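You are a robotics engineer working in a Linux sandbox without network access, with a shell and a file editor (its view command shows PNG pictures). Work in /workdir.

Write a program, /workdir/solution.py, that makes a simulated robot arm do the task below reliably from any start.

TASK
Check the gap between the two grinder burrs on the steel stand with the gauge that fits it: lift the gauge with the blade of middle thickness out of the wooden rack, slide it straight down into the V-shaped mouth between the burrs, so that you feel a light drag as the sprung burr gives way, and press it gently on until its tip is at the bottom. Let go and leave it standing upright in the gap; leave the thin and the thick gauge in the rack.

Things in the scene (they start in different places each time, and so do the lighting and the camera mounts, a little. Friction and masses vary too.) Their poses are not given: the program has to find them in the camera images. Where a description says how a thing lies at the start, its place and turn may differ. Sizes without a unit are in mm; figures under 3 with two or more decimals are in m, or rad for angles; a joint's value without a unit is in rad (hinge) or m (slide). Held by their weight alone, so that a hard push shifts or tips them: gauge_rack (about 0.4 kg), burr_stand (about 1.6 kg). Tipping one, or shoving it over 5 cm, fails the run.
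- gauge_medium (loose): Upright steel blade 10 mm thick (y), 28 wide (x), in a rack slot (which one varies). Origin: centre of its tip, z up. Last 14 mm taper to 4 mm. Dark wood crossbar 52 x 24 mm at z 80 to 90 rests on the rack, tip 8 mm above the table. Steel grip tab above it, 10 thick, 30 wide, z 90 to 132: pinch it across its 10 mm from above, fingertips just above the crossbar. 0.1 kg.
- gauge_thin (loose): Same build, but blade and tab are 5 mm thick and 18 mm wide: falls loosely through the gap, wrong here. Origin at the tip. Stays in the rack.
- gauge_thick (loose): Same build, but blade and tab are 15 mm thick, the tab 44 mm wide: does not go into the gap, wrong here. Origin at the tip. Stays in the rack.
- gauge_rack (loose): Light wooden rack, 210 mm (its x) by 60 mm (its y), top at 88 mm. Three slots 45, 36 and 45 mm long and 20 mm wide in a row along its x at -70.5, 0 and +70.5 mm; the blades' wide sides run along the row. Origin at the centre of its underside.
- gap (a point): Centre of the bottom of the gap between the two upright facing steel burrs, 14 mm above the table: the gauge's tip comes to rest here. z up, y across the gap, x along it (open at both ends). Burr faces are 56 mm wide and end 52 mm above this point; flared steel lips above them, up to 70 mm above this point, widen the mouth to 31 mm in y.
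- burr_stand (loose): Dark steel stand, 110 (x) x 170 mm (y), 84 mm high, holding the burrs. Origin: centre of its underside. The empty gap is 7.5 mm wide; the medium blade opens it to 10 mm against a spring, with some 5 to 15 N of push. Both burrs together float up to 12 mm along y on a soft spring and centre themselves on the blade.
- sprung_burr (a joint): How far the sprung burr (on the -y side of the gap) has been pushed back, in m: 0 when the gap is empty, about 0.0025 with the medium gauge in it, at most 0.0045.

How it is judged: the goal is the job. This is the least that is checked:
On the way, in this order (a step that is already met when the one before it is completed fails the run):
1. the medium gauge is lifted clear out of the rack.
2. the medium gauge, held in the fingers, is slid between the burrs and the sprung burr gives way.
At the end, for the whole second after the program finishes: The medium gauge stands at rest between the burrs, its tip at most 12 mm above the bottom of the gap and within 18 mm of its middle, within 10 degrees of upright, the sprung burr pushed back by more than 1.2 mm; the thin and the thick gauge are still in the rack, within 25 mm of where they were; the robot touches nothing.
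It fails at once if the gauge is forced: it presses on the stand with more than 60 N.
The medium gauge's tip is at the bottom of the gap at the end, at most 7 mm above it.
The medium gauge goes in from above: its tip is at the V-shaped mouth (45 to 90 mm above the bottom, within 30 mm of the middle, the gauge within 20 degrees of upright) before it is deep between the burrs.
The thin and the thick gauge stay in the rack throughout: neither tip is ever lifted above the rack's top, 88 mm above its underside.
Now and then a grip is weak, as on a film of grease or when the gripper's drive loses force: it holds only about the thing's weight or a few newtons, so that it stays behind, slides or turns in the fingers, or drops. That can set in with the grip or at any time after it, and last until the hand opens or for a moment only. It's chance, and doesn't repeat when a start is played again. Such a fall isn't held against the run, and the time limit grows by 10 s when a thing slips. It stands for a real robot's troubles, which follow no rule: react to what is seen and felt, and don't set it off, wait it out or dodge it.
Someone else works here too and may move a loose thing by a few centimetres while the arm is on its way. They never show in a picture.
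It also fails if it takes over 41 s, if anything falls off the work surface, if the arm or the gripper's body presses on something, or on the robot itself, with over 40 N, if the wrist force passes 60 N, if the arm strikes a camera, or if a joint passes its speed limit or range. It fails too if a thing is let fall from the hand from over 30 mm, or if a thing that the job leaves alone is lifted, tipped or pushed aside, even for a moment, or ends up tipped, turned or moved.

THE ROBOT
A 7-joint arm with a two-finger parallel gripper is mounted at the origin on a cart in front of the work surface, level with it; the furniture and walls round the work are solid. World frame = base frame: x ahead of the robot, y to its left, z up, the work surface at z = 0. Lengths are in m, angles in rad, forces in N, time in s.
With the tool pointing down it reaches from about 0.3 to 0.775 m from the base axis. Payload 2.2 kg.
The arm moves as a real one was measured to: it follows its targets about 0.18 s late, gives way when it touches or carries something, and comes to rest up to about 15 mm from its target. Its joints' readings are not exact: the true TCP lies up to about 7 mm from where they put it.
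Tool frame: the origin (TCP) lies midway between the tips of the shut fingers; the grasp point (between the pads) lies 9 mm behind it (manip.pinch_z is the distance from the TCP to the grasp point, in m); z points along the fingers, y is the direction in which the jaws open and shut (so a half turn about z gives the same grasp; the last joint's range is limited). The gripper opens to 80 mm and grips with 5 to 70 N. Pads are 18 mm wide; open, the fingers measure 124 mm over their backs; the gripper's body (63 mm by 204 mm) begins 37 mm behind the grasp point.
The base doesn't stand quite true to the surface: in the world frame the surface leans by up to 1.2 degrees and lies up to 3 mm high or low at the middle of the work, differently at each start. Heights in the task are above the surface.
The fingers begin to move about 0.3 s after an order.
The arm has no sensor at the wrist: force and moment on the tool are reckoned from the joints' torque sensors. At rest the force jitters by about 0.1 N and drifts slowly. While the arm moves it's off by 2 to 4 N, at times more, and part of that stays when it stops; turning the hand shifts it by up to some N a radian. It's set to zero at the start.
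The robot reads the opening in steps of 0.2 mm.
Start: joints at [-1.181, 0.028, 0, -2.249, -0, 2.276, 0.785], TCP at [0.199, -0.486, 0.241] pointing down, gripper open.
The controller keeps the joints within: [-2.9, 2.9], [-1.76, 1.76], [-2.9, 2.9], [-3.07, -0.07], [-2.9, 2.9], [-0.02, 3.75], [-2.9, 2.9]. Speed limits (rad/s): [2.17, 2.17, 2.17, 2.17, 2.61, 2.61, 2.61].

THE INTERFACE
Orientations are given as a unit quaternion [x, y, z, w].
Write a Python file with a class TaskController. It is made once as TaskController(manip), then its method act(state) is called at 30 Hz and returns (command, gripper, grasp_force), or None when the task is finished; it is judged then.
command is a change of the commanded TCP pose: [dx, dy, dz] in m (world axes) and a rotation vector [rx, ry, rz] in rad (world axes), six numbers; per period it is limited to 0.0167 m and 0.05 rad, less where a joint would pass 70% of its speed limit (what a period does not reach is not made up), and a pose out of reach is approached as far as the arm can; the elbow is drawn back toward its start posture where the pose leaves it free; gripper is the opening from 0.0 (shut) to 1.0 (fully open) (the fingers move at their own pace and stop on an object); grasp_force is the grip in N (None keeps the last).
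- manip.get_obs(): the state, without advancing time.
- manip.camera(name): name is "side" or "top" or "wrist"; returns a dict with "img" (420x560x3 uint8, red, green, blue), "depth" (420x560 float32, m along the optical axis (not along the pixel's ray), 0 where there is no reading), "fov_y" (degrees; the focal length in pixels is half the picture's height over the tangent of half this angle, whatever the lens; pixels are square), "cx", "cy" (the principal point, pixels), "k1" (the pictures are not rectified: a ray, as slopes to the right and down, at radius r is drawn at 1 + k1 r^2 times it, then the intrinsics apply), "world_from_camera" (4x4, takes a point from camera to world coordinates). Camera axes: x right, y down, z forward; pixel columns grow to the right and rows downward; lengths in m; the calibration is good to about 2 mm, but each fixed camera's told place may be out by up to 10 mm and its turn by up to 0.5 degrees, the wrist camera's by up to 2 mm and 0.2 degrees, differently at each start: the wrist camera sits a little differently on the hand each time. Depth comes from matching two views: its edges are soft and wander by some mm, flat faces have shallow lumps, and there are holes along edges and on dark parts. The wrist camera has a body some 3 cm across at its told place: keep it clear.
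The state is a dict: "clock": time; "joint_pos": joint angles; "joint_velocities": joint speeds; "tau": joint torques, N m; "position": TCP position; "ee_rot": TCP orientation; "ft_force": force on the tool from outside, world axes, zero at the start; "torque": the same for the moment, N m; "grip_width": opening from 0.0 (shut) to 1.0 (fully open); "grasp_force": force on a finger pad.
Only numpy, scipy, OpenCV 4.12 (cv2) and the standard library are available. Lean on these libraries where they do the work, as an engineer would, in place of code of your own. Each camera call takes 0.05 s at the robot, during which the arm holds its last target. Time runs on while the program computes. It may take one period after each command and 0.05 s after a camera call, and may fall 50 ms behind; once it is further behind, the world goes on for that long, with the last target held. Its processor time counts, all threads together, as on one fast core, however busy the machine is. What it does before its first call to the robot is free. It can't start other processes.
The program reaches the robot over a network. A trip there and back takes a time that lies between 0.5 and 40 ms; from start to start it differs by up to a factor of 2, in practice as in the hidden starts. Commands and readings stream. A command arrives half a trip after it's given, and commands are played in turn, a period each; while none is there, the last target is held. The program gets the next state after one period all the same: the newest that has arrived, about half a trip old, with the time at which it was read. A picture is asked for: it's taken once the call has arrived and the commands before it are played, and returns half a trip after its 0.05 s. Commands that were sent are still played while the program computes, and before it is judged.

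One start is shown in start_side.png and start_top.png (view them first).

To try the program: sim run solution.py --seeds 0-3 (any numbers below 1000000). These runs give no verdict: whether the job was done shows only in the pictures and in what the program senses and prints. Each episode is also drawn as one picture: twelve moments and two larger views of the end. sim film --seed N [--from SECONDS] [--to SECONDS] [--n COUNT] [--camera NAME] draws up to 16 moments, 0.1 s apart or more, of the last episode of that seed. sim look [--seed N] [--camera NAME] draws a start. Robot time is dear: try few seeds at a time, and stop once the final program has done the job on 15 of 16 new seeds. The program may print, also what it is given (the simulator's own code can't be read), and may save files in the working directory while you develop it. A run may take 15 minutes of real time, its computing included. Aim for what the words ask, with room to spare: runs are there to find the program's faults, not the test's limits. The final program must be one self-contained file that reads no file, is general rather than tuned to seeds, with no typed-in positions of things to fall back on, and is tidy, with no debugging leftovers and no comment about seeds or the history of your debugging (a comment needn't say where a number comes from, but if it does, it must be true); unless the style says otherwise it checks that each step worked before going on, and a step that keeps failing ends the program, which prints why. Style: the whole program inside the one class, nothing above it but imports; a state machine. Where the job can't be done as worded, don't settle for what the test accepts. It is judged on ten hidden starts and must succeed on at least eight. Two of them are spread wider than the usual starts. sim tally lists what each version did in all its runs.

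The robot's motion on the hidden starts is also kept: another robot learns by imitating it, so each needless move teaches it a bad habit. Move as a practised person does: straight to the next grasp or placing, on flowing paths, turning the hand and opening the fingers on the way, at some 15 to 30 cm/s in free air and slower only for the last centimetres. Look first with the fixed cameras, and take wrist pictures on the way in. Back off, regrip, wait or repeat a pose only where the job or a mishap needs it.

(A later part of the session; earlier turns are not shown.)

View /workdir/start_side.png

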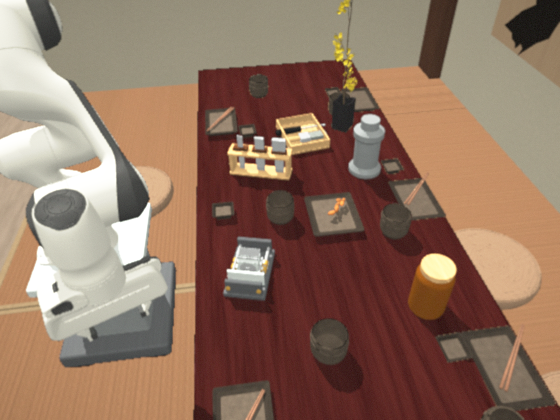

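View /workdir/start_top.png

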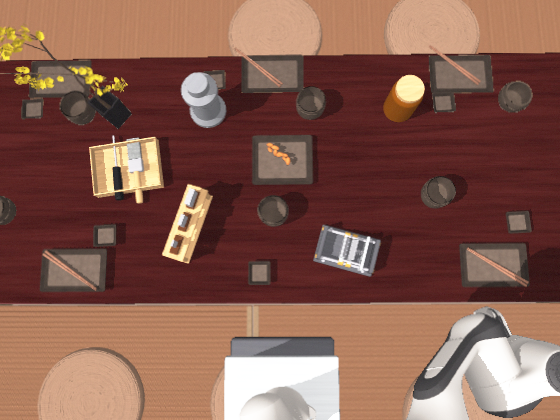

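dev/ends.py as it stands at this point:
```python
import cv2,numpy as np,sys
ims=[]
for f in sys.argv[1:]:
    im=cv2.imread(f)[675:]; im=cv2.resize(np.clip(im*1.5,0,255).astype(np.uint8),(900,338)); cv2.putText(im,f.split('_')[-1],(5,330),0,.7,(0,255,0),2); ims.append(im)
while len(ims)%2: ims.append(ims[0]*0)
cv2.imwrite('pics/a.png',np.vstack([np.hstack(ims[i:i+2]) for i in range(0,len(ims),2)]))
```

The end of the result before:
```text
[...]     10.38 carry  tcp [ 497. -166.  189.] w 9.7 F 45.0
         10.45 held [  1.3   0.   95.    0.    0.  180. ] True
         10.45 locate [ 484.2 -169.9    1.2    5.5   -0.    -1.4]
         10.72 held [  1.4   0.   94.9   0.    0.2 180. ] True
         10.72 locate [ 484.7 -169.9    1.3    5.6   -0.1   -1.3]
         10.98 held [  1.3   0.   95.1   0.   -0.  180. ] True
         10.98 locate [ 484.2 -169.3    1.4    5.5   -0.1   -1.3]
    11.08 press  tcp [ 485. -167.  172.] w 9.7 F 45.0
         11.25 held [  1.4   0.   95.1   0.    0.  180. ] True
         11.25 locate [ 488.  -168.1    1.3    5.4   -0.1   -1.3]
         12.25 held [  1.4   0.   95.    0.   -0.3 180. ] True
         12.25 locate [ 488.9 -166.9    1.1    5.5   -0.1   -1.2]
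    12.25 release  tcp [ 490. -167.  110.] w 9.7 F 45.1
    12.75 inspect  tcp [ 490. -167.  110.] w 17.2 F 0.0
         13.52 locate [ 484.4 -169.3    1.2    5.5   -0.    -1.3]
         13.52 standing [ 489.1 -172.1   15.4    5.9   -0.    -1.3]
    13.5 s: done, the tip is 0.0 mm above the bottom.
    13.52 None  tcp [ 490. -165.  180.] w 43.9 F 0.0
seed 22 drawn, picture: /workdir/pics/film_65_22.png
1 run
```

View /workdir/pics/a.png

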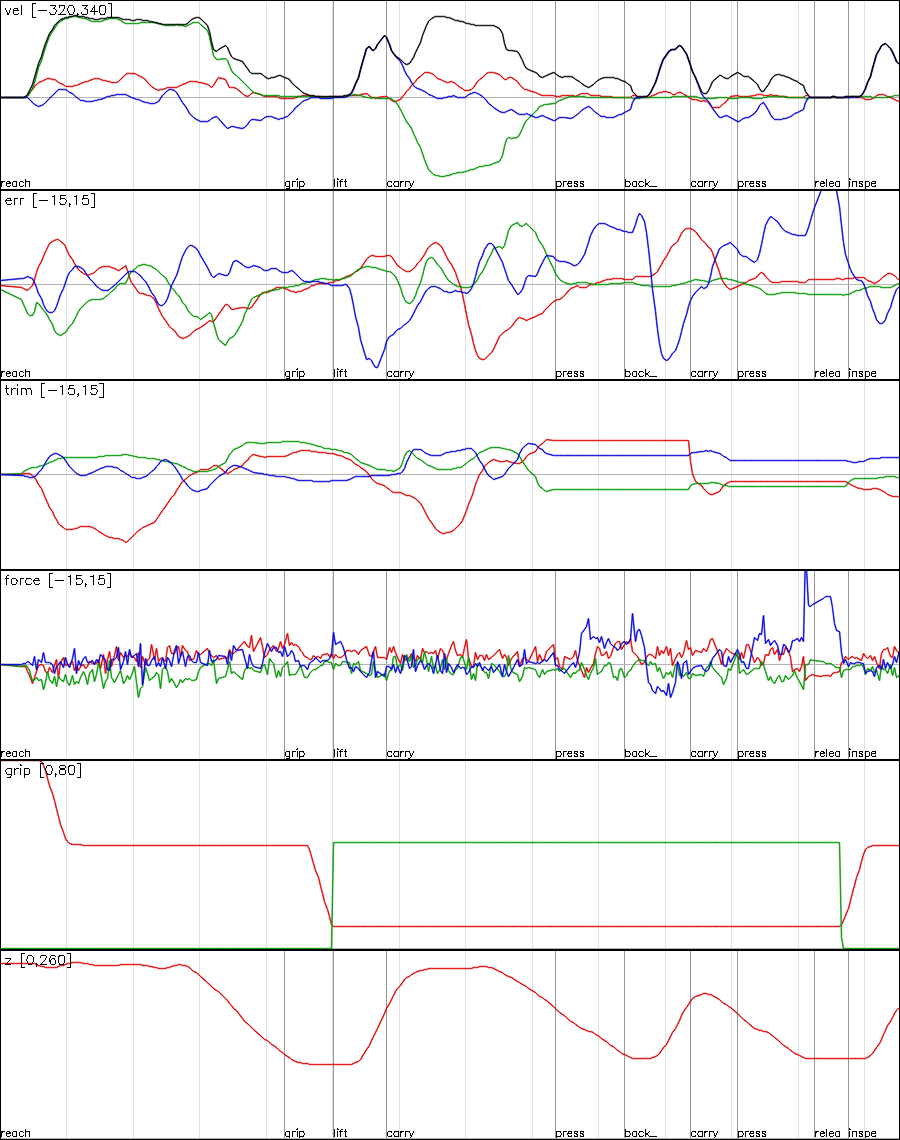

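```bash
cd /workdir && md5sum solution.py && sim run solution.py --seeds 300-307
```

```text
fa5db341d28a8a728d01bc2beedb9913  solution.py
seed 300: ran (12.15 s, 0.18 s of it while the program computed)
  peaks (forces smoothed over 0.04 s; joint_speed as a share of its limit): {'wrist_N': 14.23, 'joint_speed': 0.37}; upsets: ['burr_stand was moved 15 mm at 7.5 s']
  printed:
    10.8 s: done, the tip is 0.3 mm above the bottom.
seed 301: ran (17.68 s, 0.18 s of it while the program computed)
  peaks (forces smoothed over 0.04 s; joint_speed as a share of its limit): {'wrist_N': 9.54, 'joint_speed': 0.35}; upsets: ['burr_stand was moved 23 mm at 12.9 s']
  printed:
    5.5 s, lift: the grip went weak.
    7.9 s, lift: the grip went weak.
    16.3 s: done, the tip is -0.0 mm above the bottom.
seed 302: ran (12.41 s, 0.17 s of it while the program computed)
  peaks (forces smoothed over 0.04 s; joint_speed as a share of its limit): {'wrist_N': 10.91, 'joint_speed': 0.35}; upsets: ['burr_stand was moved 35 mm at 7.5 s']
  printed:
    11.0 s: done, the tip is -0.0 mm above the bottom.
seed 303: ran (12.17 s, 0.17 s of it while the program computed)
  peaks (forces smoothed over 0.04 s; joint_speed as a share of its limit): {'wrist_N': 9.21, 'joint_speed': 0.3}
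  printed:
    10.8 s: done, the tip is -0.2 mm above the bottom.
seed 304: ran (13.12 s, 0.21 s of it while the program computed)
  peaks (forces smoothed over 0.04 s; joint_speed as a share of its limit): {'wrist_N': 11.68, 'joint_speed': 0.33}
  printed:
    11.8 s: done, the tip is 0.4 mm above the bottom.
seed 305: ran (11.81 s, 0.16 s of it while the program computed)
  peaks (forces smoothed over 0.04 s; joint_speed as a share of its limit): {'wrist_N': 11.38, 'joint_speed': 0.3}; upsets: ['burr_stand was moved 32 mm at 1.9 s']
  printed:
    10.4 s: done, the tip is -0.5 mm above the bottom.
seed 306: ran (13.04 s, 0.13 s of it while the program computed)
  peaks (forces smoothed over 0.04 s; joint_speed as a share of its limit): {'wrist_N': 10.34, 'joint_speed': 0.34}; upsets: ['burr_stand was moved 31 mm at 1.4 s']
  printed:
    11.7 s: done, the tip is 0.0 mm above the bottom.
seed 307: ran (11.86 s, 0.15 s of it while the program computed)
  peaks (forces smoothed over 0.04 s; joint_speed as a share of its limit): {'wrist_N': 8.53, 'joint_speed': 0.31}
  printed:
    10.5 s: done, the tip is 0.1 mm above the bottom.
seed 300 drawn, picture: /workdir/pics/film_73_300.png
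seed 301 drawn, picture: /workdir/pics/film_73_301.png
seed 302 drawn, picture: /workdir/pics/film_73_302.png
seed 303 drawn, picture: /workdir/pics/film_73_303.png
seed 304 drawn, picture: /workdir/pics/film_73_304.png
seed 305 drawn, picture: /workdir/pics/film_73_305.png
seed 306 drawn, picture: /workdir/pics/film_73_306.png
seed 307 drawn, picture: /workdir/pics/film_73_307.png
8 run
```

```bash
cd /workdir && python3 dev/ends.py pics/film_73_30*.png
```

View /workdir/pics/a.png

View /workdir/pics/film_73_301.png

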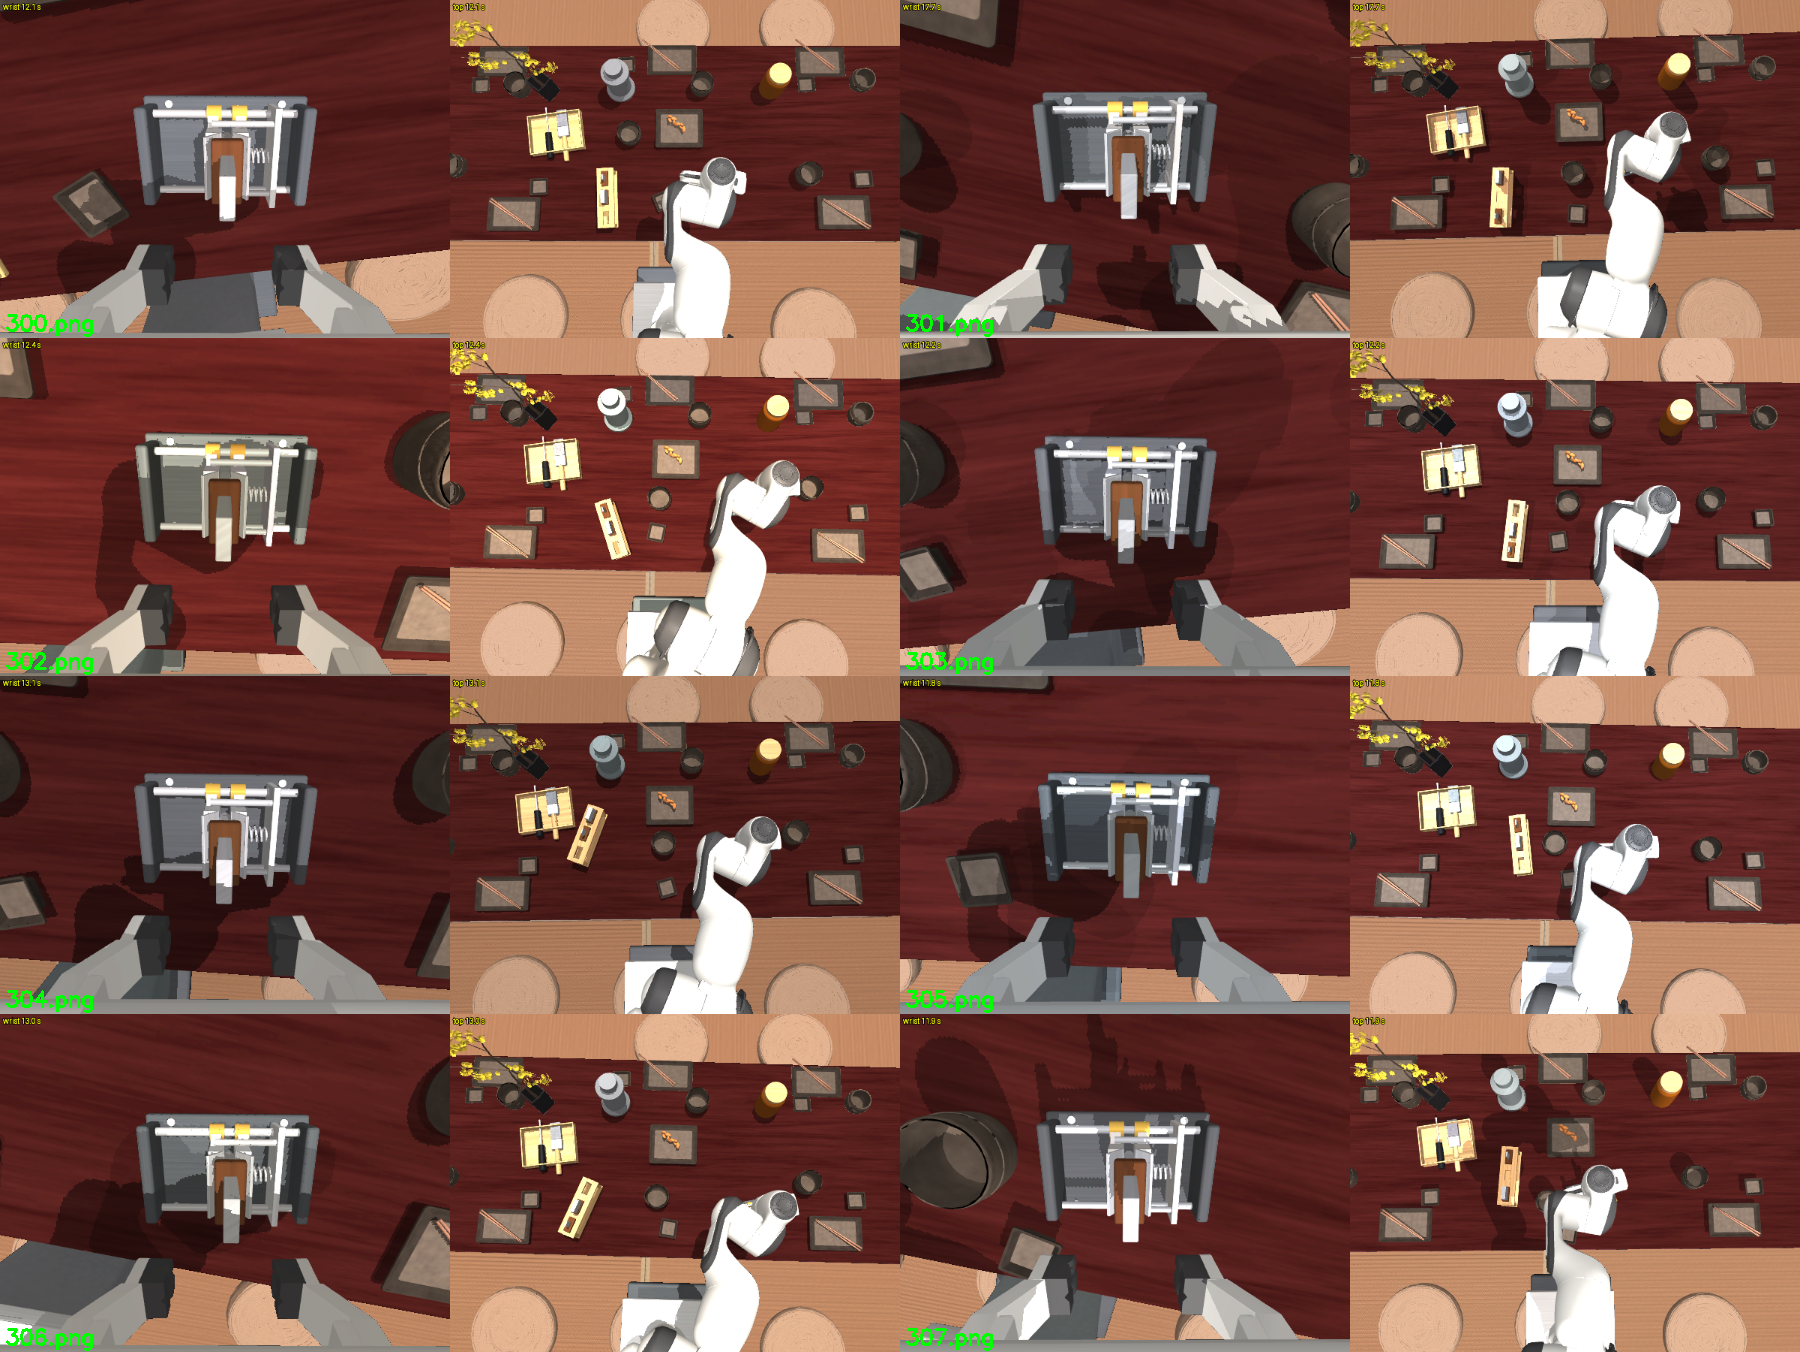

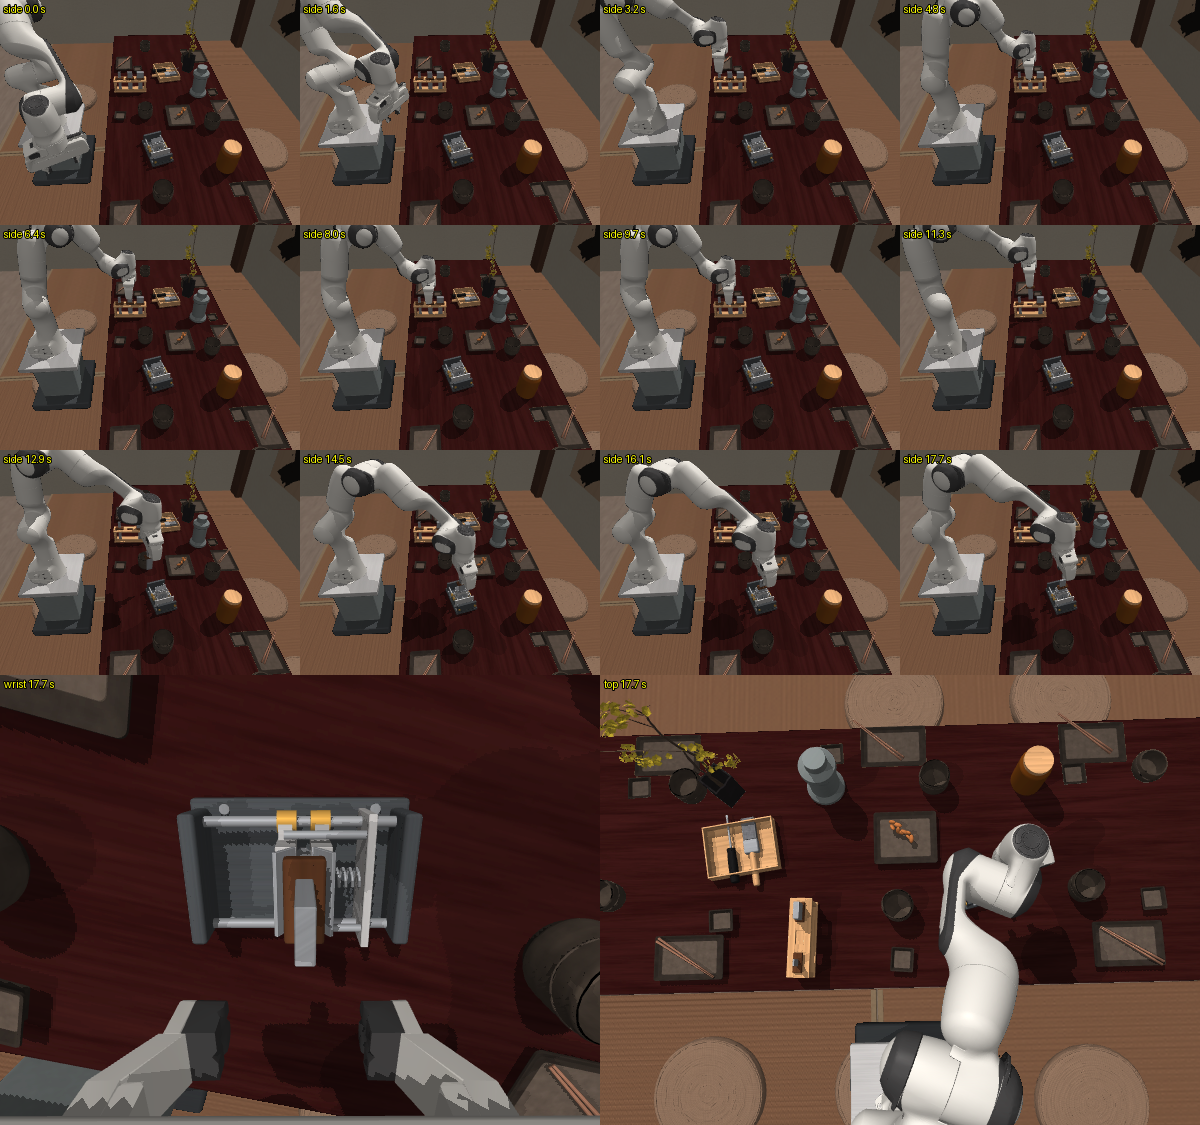

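```bash
cd /workdir && sim run solution.py --seeds 308-315 | tee dev/q.log; python3 dev/ends.py $(grep -o '/workdir/pics/film_[0-9_]*.png' dev/q.log); sim tally | tail -4
```

View /workdir/pics/a.png

```text
seed 308: ran (15.31 s, 0.18 s of it while the program computed)
  peaks (forces smoothed over 0.04 s; joint_speed as a share of its limit): {'wrist_N': 12.64, 'joint_speed': 0.33}; upsets: ['burr_stand was moved 21 mm at 10.2 s']
  printed:
    5.6 s, lift: the grip went weak.
    13.9 s: done, the tip is 0.2 mm above the bottom.
seed 309: ran (13.33 s, 0.17 s of it while the program computed)
  peaks (forces smoothed over 0.04 s; joint_speed as a share of its limit): {'wrist_N': 11.95, 'joint_speed': 0.35}
  printed:
    12.0 s: done, the tip is -0.2 mm above the bottom.
seed 310: ran (12.47 s, 0.17 s of it while the program computed)
  peaks (forces smoothed over 0.04 s; joint_speed as a share of its limit): {'wrist_N': 12.18, 'joint_speed': 0.33}
  printed:
    11.1 s: done, the tip is 0.2 mm above the bottom.
seed 311: ran (12.8 s, 0.17 s of it while the program computed)
  peaks (forces smoothed over 0.04 s; joint_speed as a share of its limit): {'wrist_N': 11.42, 'joint_speed': 0.38}
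  printed:
    11.4 s: done, the tip is -0.1 mm above the bottom.
seed 312: ran (12.86 s, 0.17 s of it while the program computed)
  peaks (forces smoothed over 0.04 s; joint_speed as a share of its limit): {'wrist_N': 13.64, 'joint_speed': 0.3}; upsets: ['burr_stand was moved 31 mm at 7.7 s']
  printed:
    7.9 s, carry: the stand has been moved.
    11.5 s: done, the tip is 0.3 mm above the bottom.
seed 313: ran (12.24 s, 0.16 s of it while the program computed)
  peaks (forces smoothed over 0.04 s; joint_speed as a share of its limit): {'wrist_N': 11.91, 'joint_speed': 0.31}; upsets: ['burr_stand was moved 16 mm at 1.8 s']
  printed:
    10.8 s: done, the tip is 0.5 mm above the bottom.
seed 314: ran (11.87 s, 0.17 s of it while the program computed)
  peaks (forces smoothed over 0.04 s; joint_speed as a share of its limit): {'wrist_N': 11.46, 'joint_speed': 0.31}; upsets: ['burr_stand was moved 18 mm at 7.3 s']
  printed:
    10.5 s: done, the tip is -0.1 mm above the bottom.
seed 315: ran (12.3 s, 0.17 s of it while the program computed)
  peaks (forces smoothed over 0.04 s; joint_speed as a share of its limit): {'wrist_N': 6.72, 'joint_speed': 0.33}
  printed:
    10.9 s: done, the tip is 0.6 mm above the bottom.
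seed 308 drawn, picture: /workdir/pics/film_81_308.png
seed 309 drawn, picture: /workdir/pics/film_81_309.png
seed 310 drawn, picture: /workdir/pics/film_81_310.png
seed 311 drawn, picture: /workdir/pics/film_81_311.png
seed 312 drawn, picture: /workdir/pics/film_81_312.png
seed 313 drawn, picture: /workdir/pics/film_81_313.png
seed 314 drawn, picture: /workdir/pics/film_81_314.png
seed 315 drawn, picture: /workdir/pics/film_81_315.png
8 run
version 20, dev/run.py: 1 runs, on seeds 203; peak wrist force 60 N, highest fall 0 mm, largest shift of a thing to be left alone 0 mm
version 21, dev/run.py: 1 runs, on seeds 203; peak wrist force 13 N, highest fall 0 mm, largest shift of a thing to be left alone 0 mm
version 22, dev/run.py: 1 runs, on seeds 22; peak wrist force 11 N, highest fall 0 mm, largest shift of a thing to be left alone 0 mm
version 23, solution.py as it stands: 16 runs, on seeds 300-315; peak wrist force 14 N, highest fall 0 mm, largest shift of a thing to be left alone 2 mm
```

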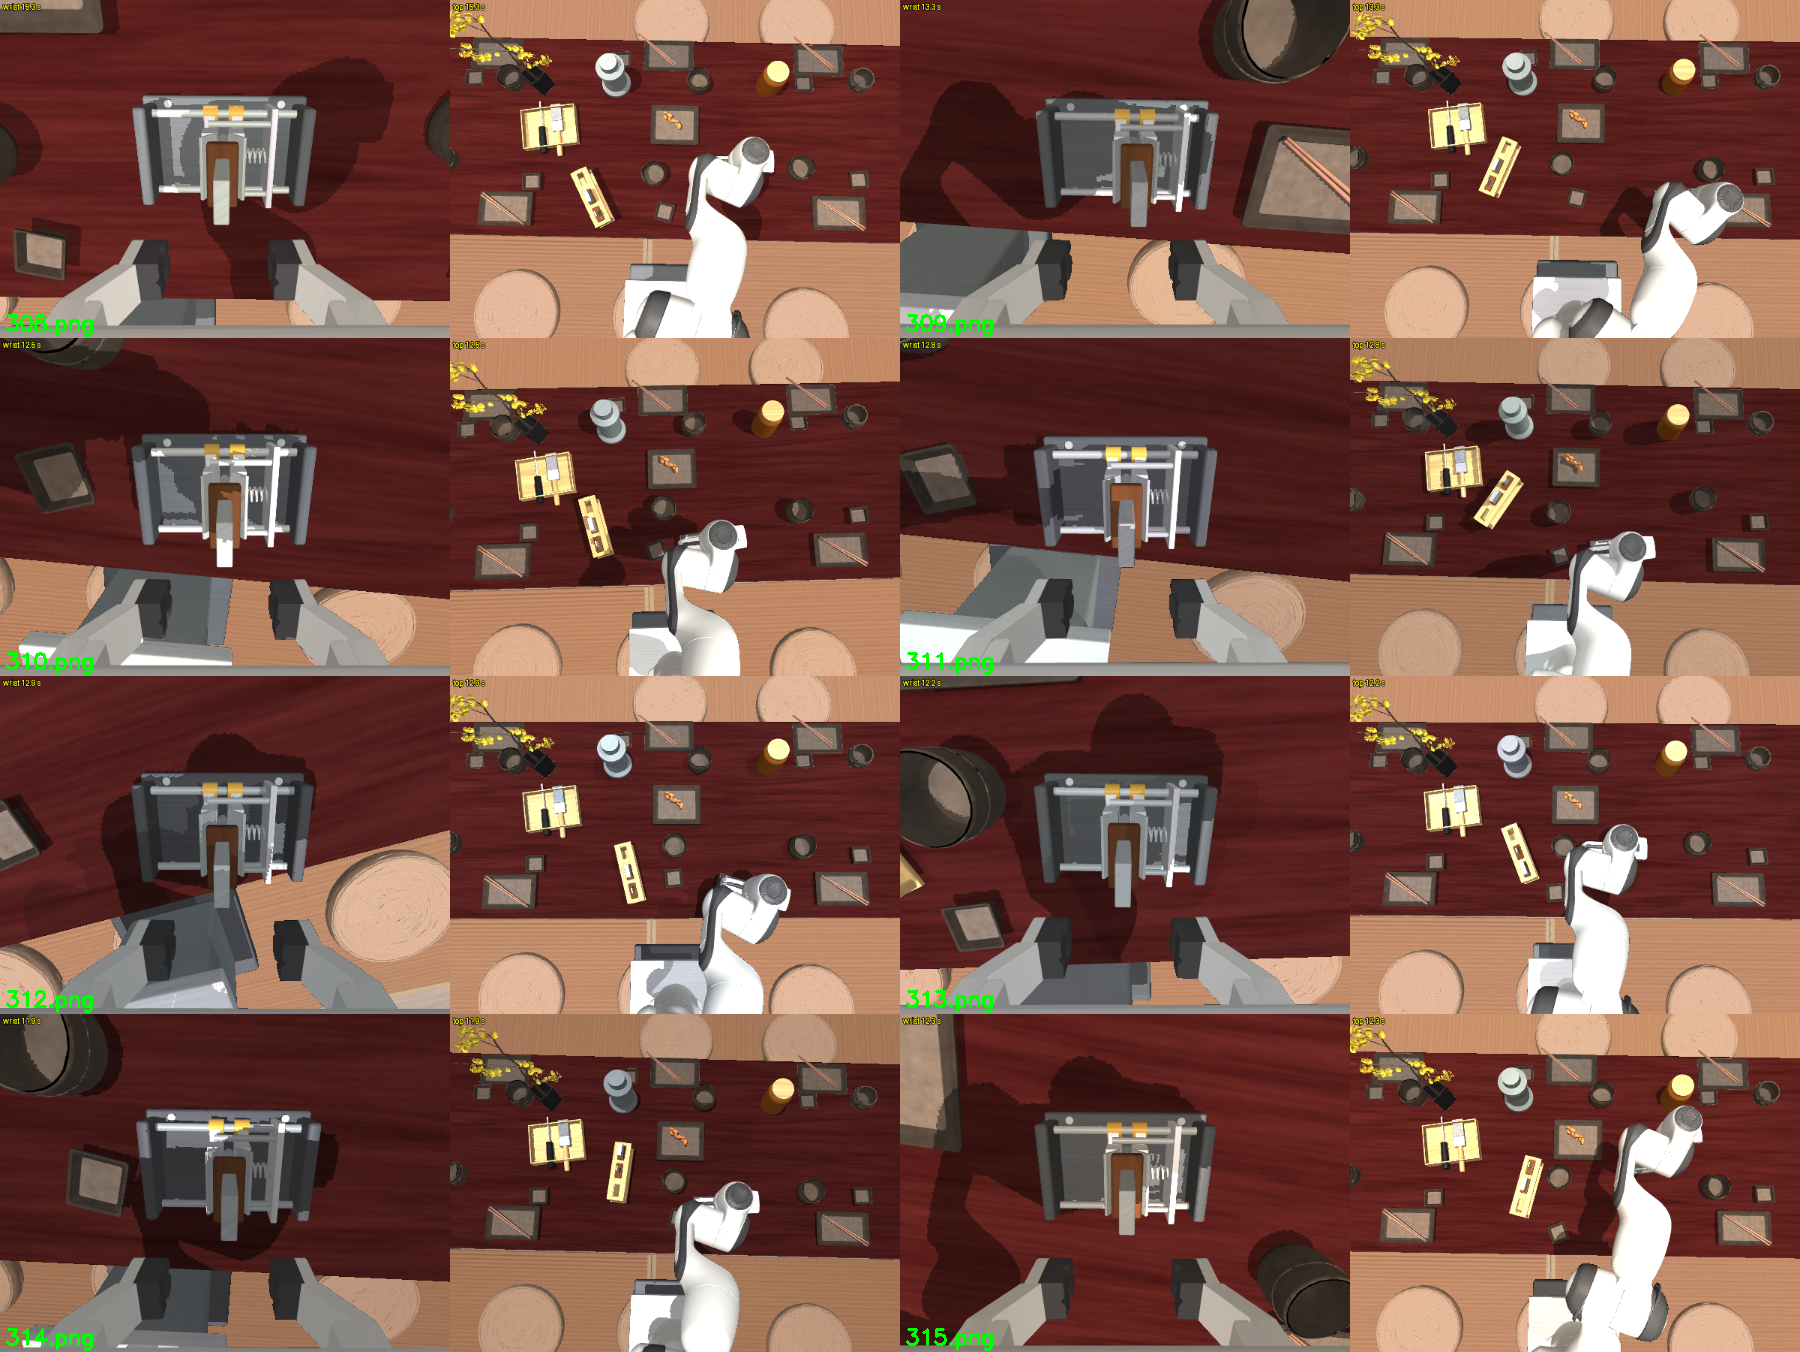

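```bash
cd /workdir && sim tally --help 2>&1 | head; sim film --seed 312 --from 7.3 --to 9.6 --n 16 --camera wrist; sim film --seed 308 --from 4.4 --to 9.0 --n 16 --camera wrist; sim film --seed 301 --from 4.4 --to 11.0 --n 16 --camera wrist
```

```text
usage: sim tally [-h] [program]

positional arguments:
  program

options:
  -h, --help  show this help message and exit
picture: /workdir/pics/part_2_312.png
picture: /workdir/pics/part_3_308.png
picture: /workdir/pics/part_4_301.png
```

View /workdir/pics/part_2_312.png

View /workdir/pics/part_3_308.png

View /workdir/pics/part_4_301.png

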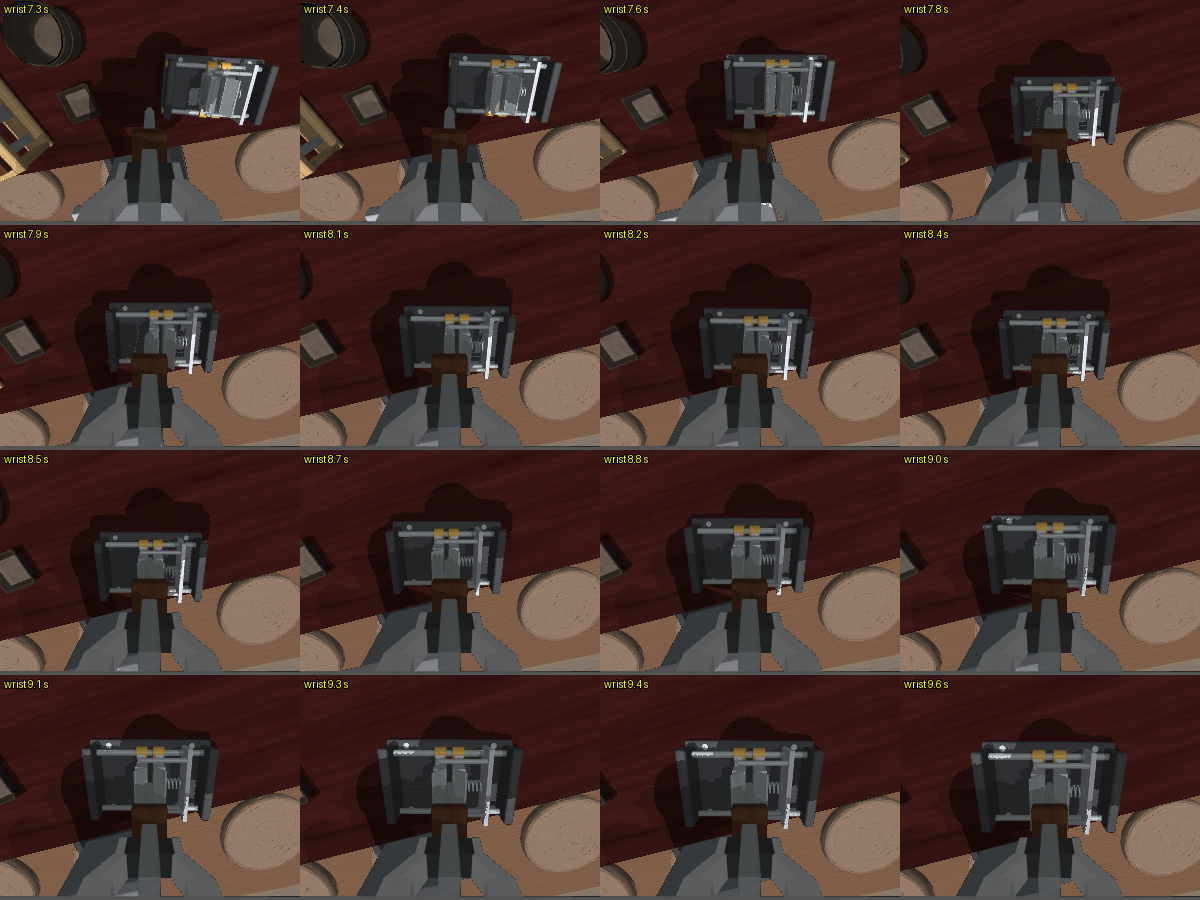

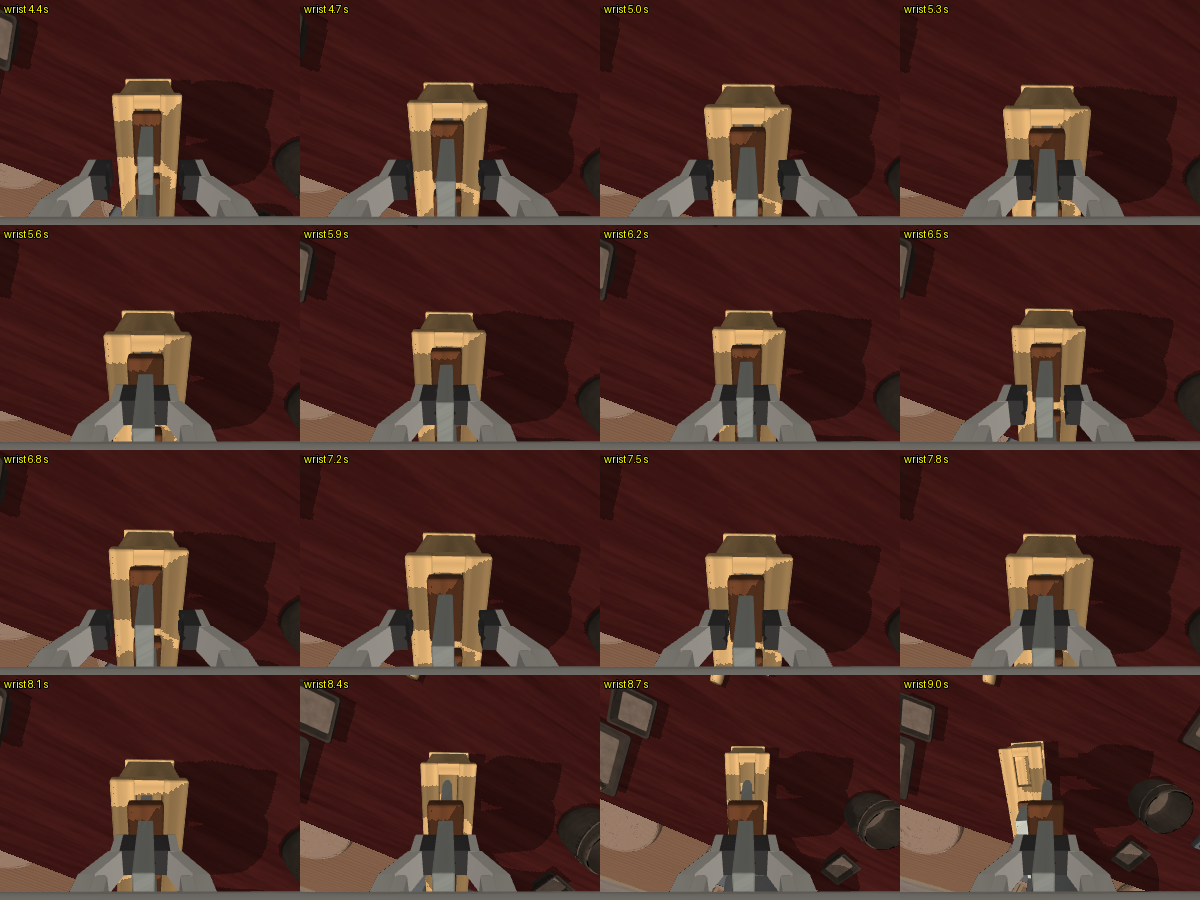

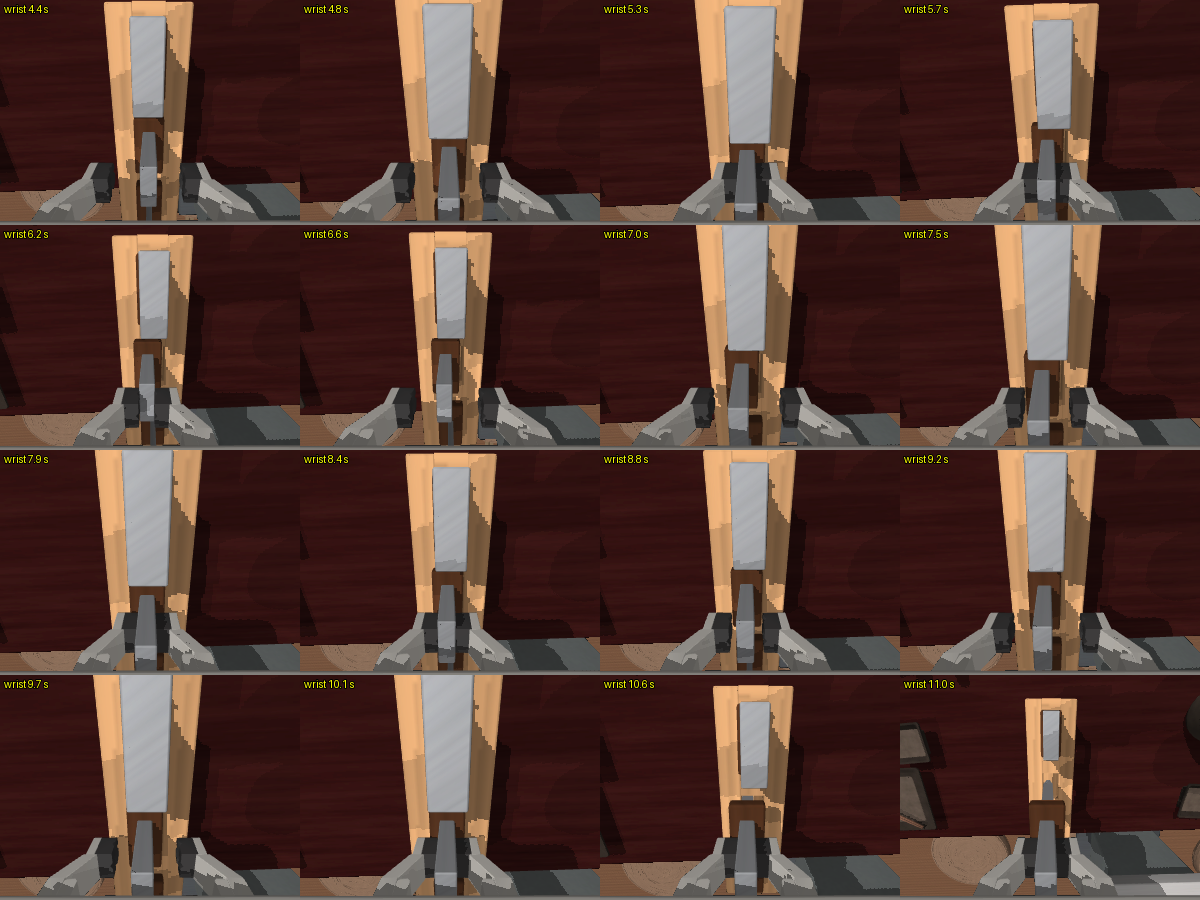

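```bash
cd /workdir && for s in $(seq 300 315); do sim film --seed $s --from 0 --to 11.5 --n 2 --camera top; done | awk '{print $2}' > dev/parts.txt; python3 - <<'P'
import cv2,numpy as np
tiles=[]
for p in open('/workdir/dev/parts.txt').read().split():
    im=cv2.imread(p); h,w=im.shape[:2]
    if not tiles: print(im.shape)
    tw=int(round(h*4/3)); a,b=im[:,:tw],im[:,tw:2*tw]
    d=np.clip(cv2.absdiff(a,b).max(axis=2).astype(int)*4,0,255).astype(np.uint8)
    t=(a*0.45).astype(np.uint8); t[...,1]=np.maximum(t[...,1],d)
    t=cv2.resize(t,(480,360),interpolation=cv2.INTER_AREA); cv2.putText(t,p[-7:-4],(5,350),0,.8,(255,255,255),2); tiles.append(t)
cv2.imwrite('/workdir/pics/a.png',np.vstack([np.hstack(tiles[i:i+4]) for i in range(0,16,4)]))
P
```

View /workdir/pics/a.png

```text
(450, 1200, 3)
```

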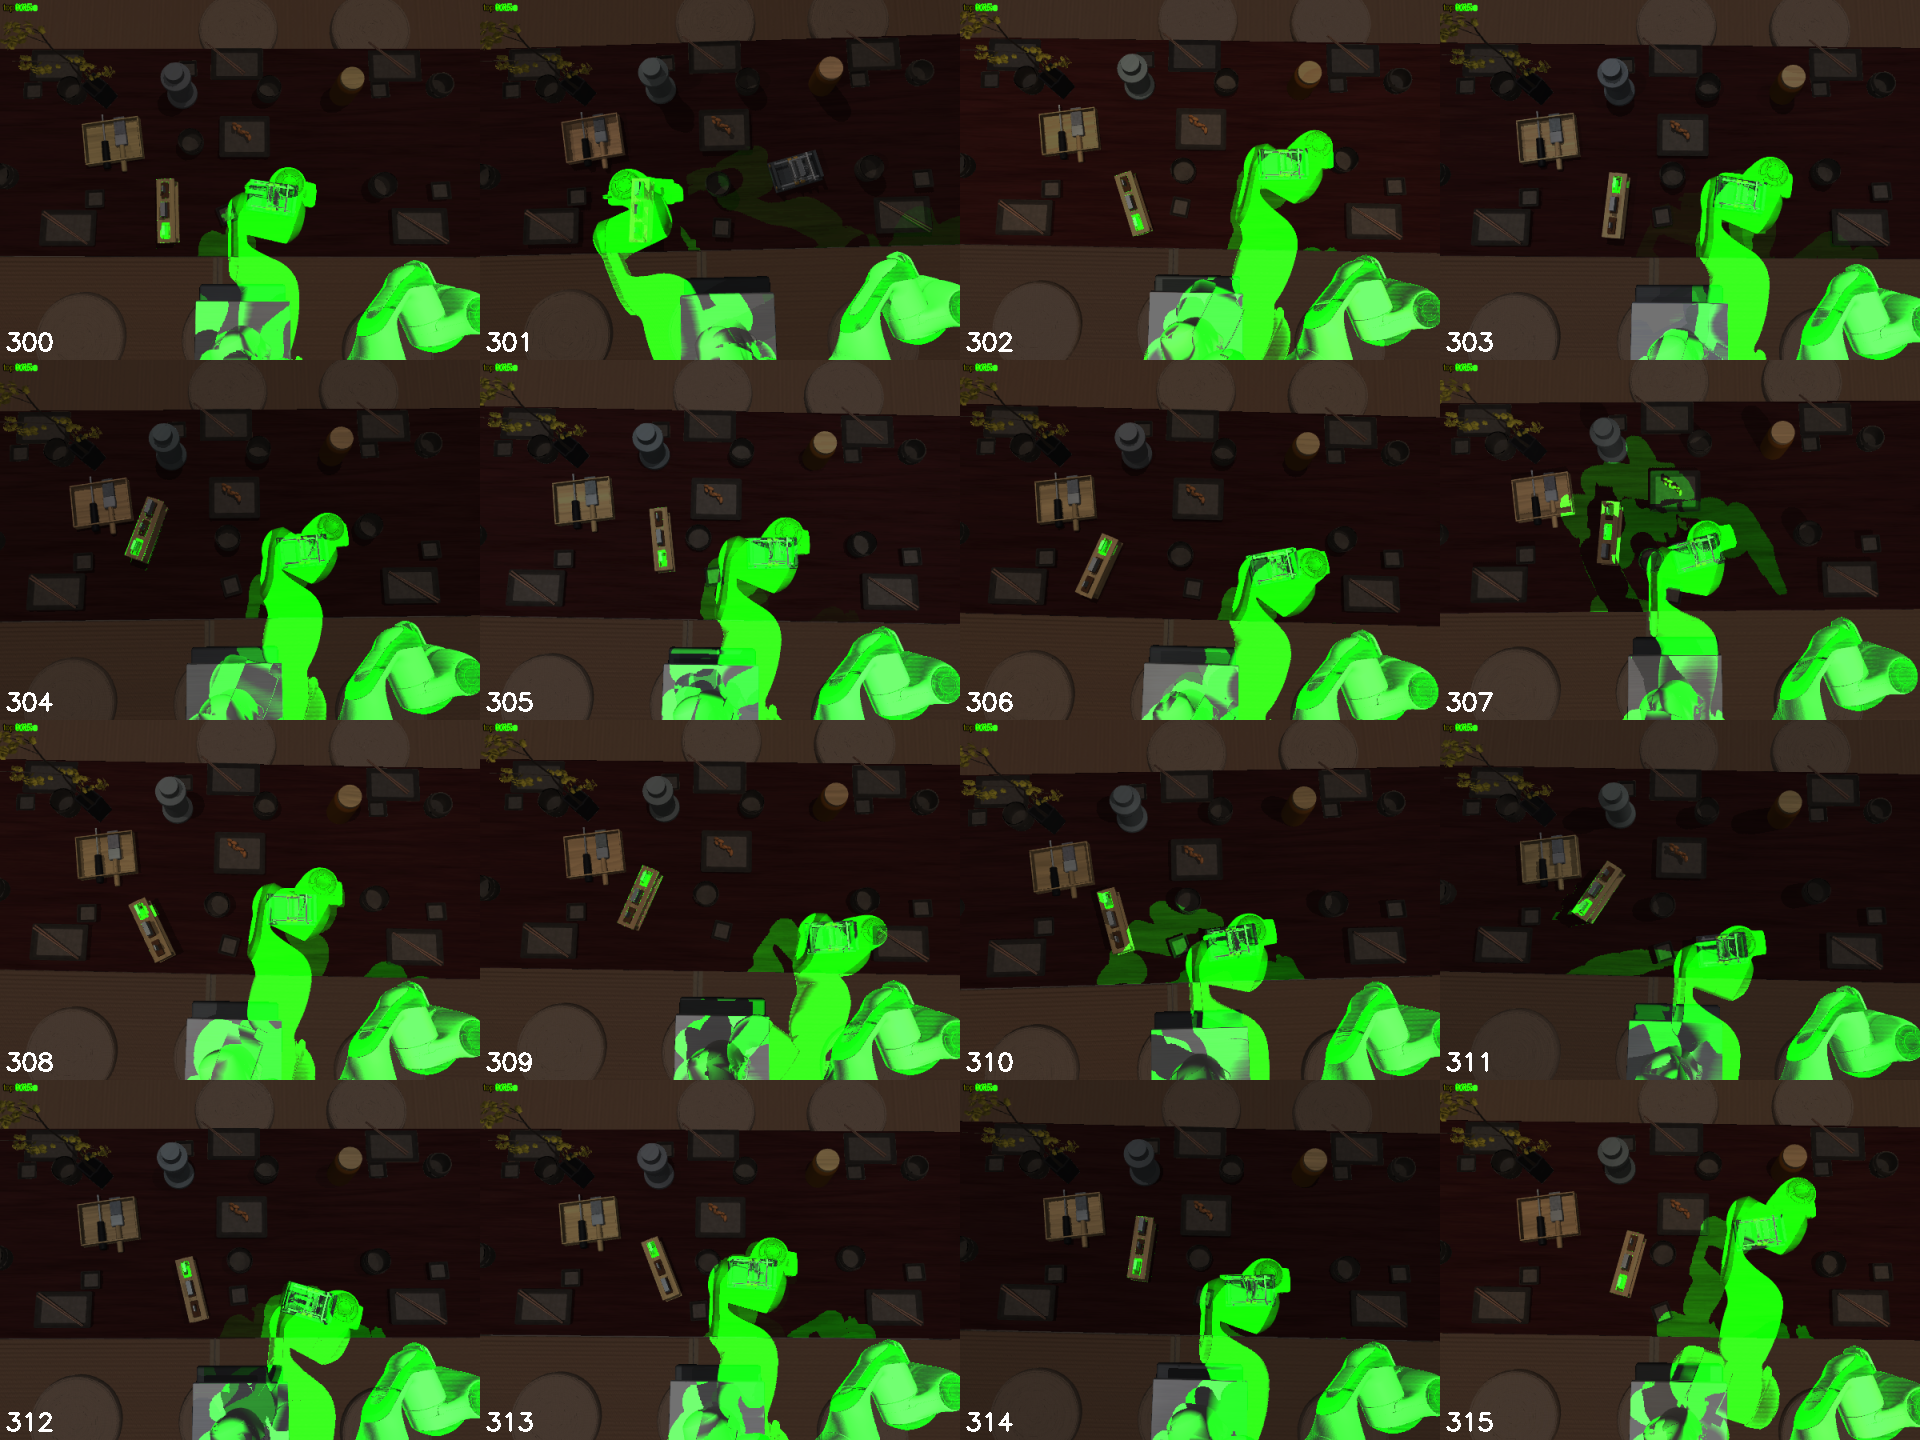

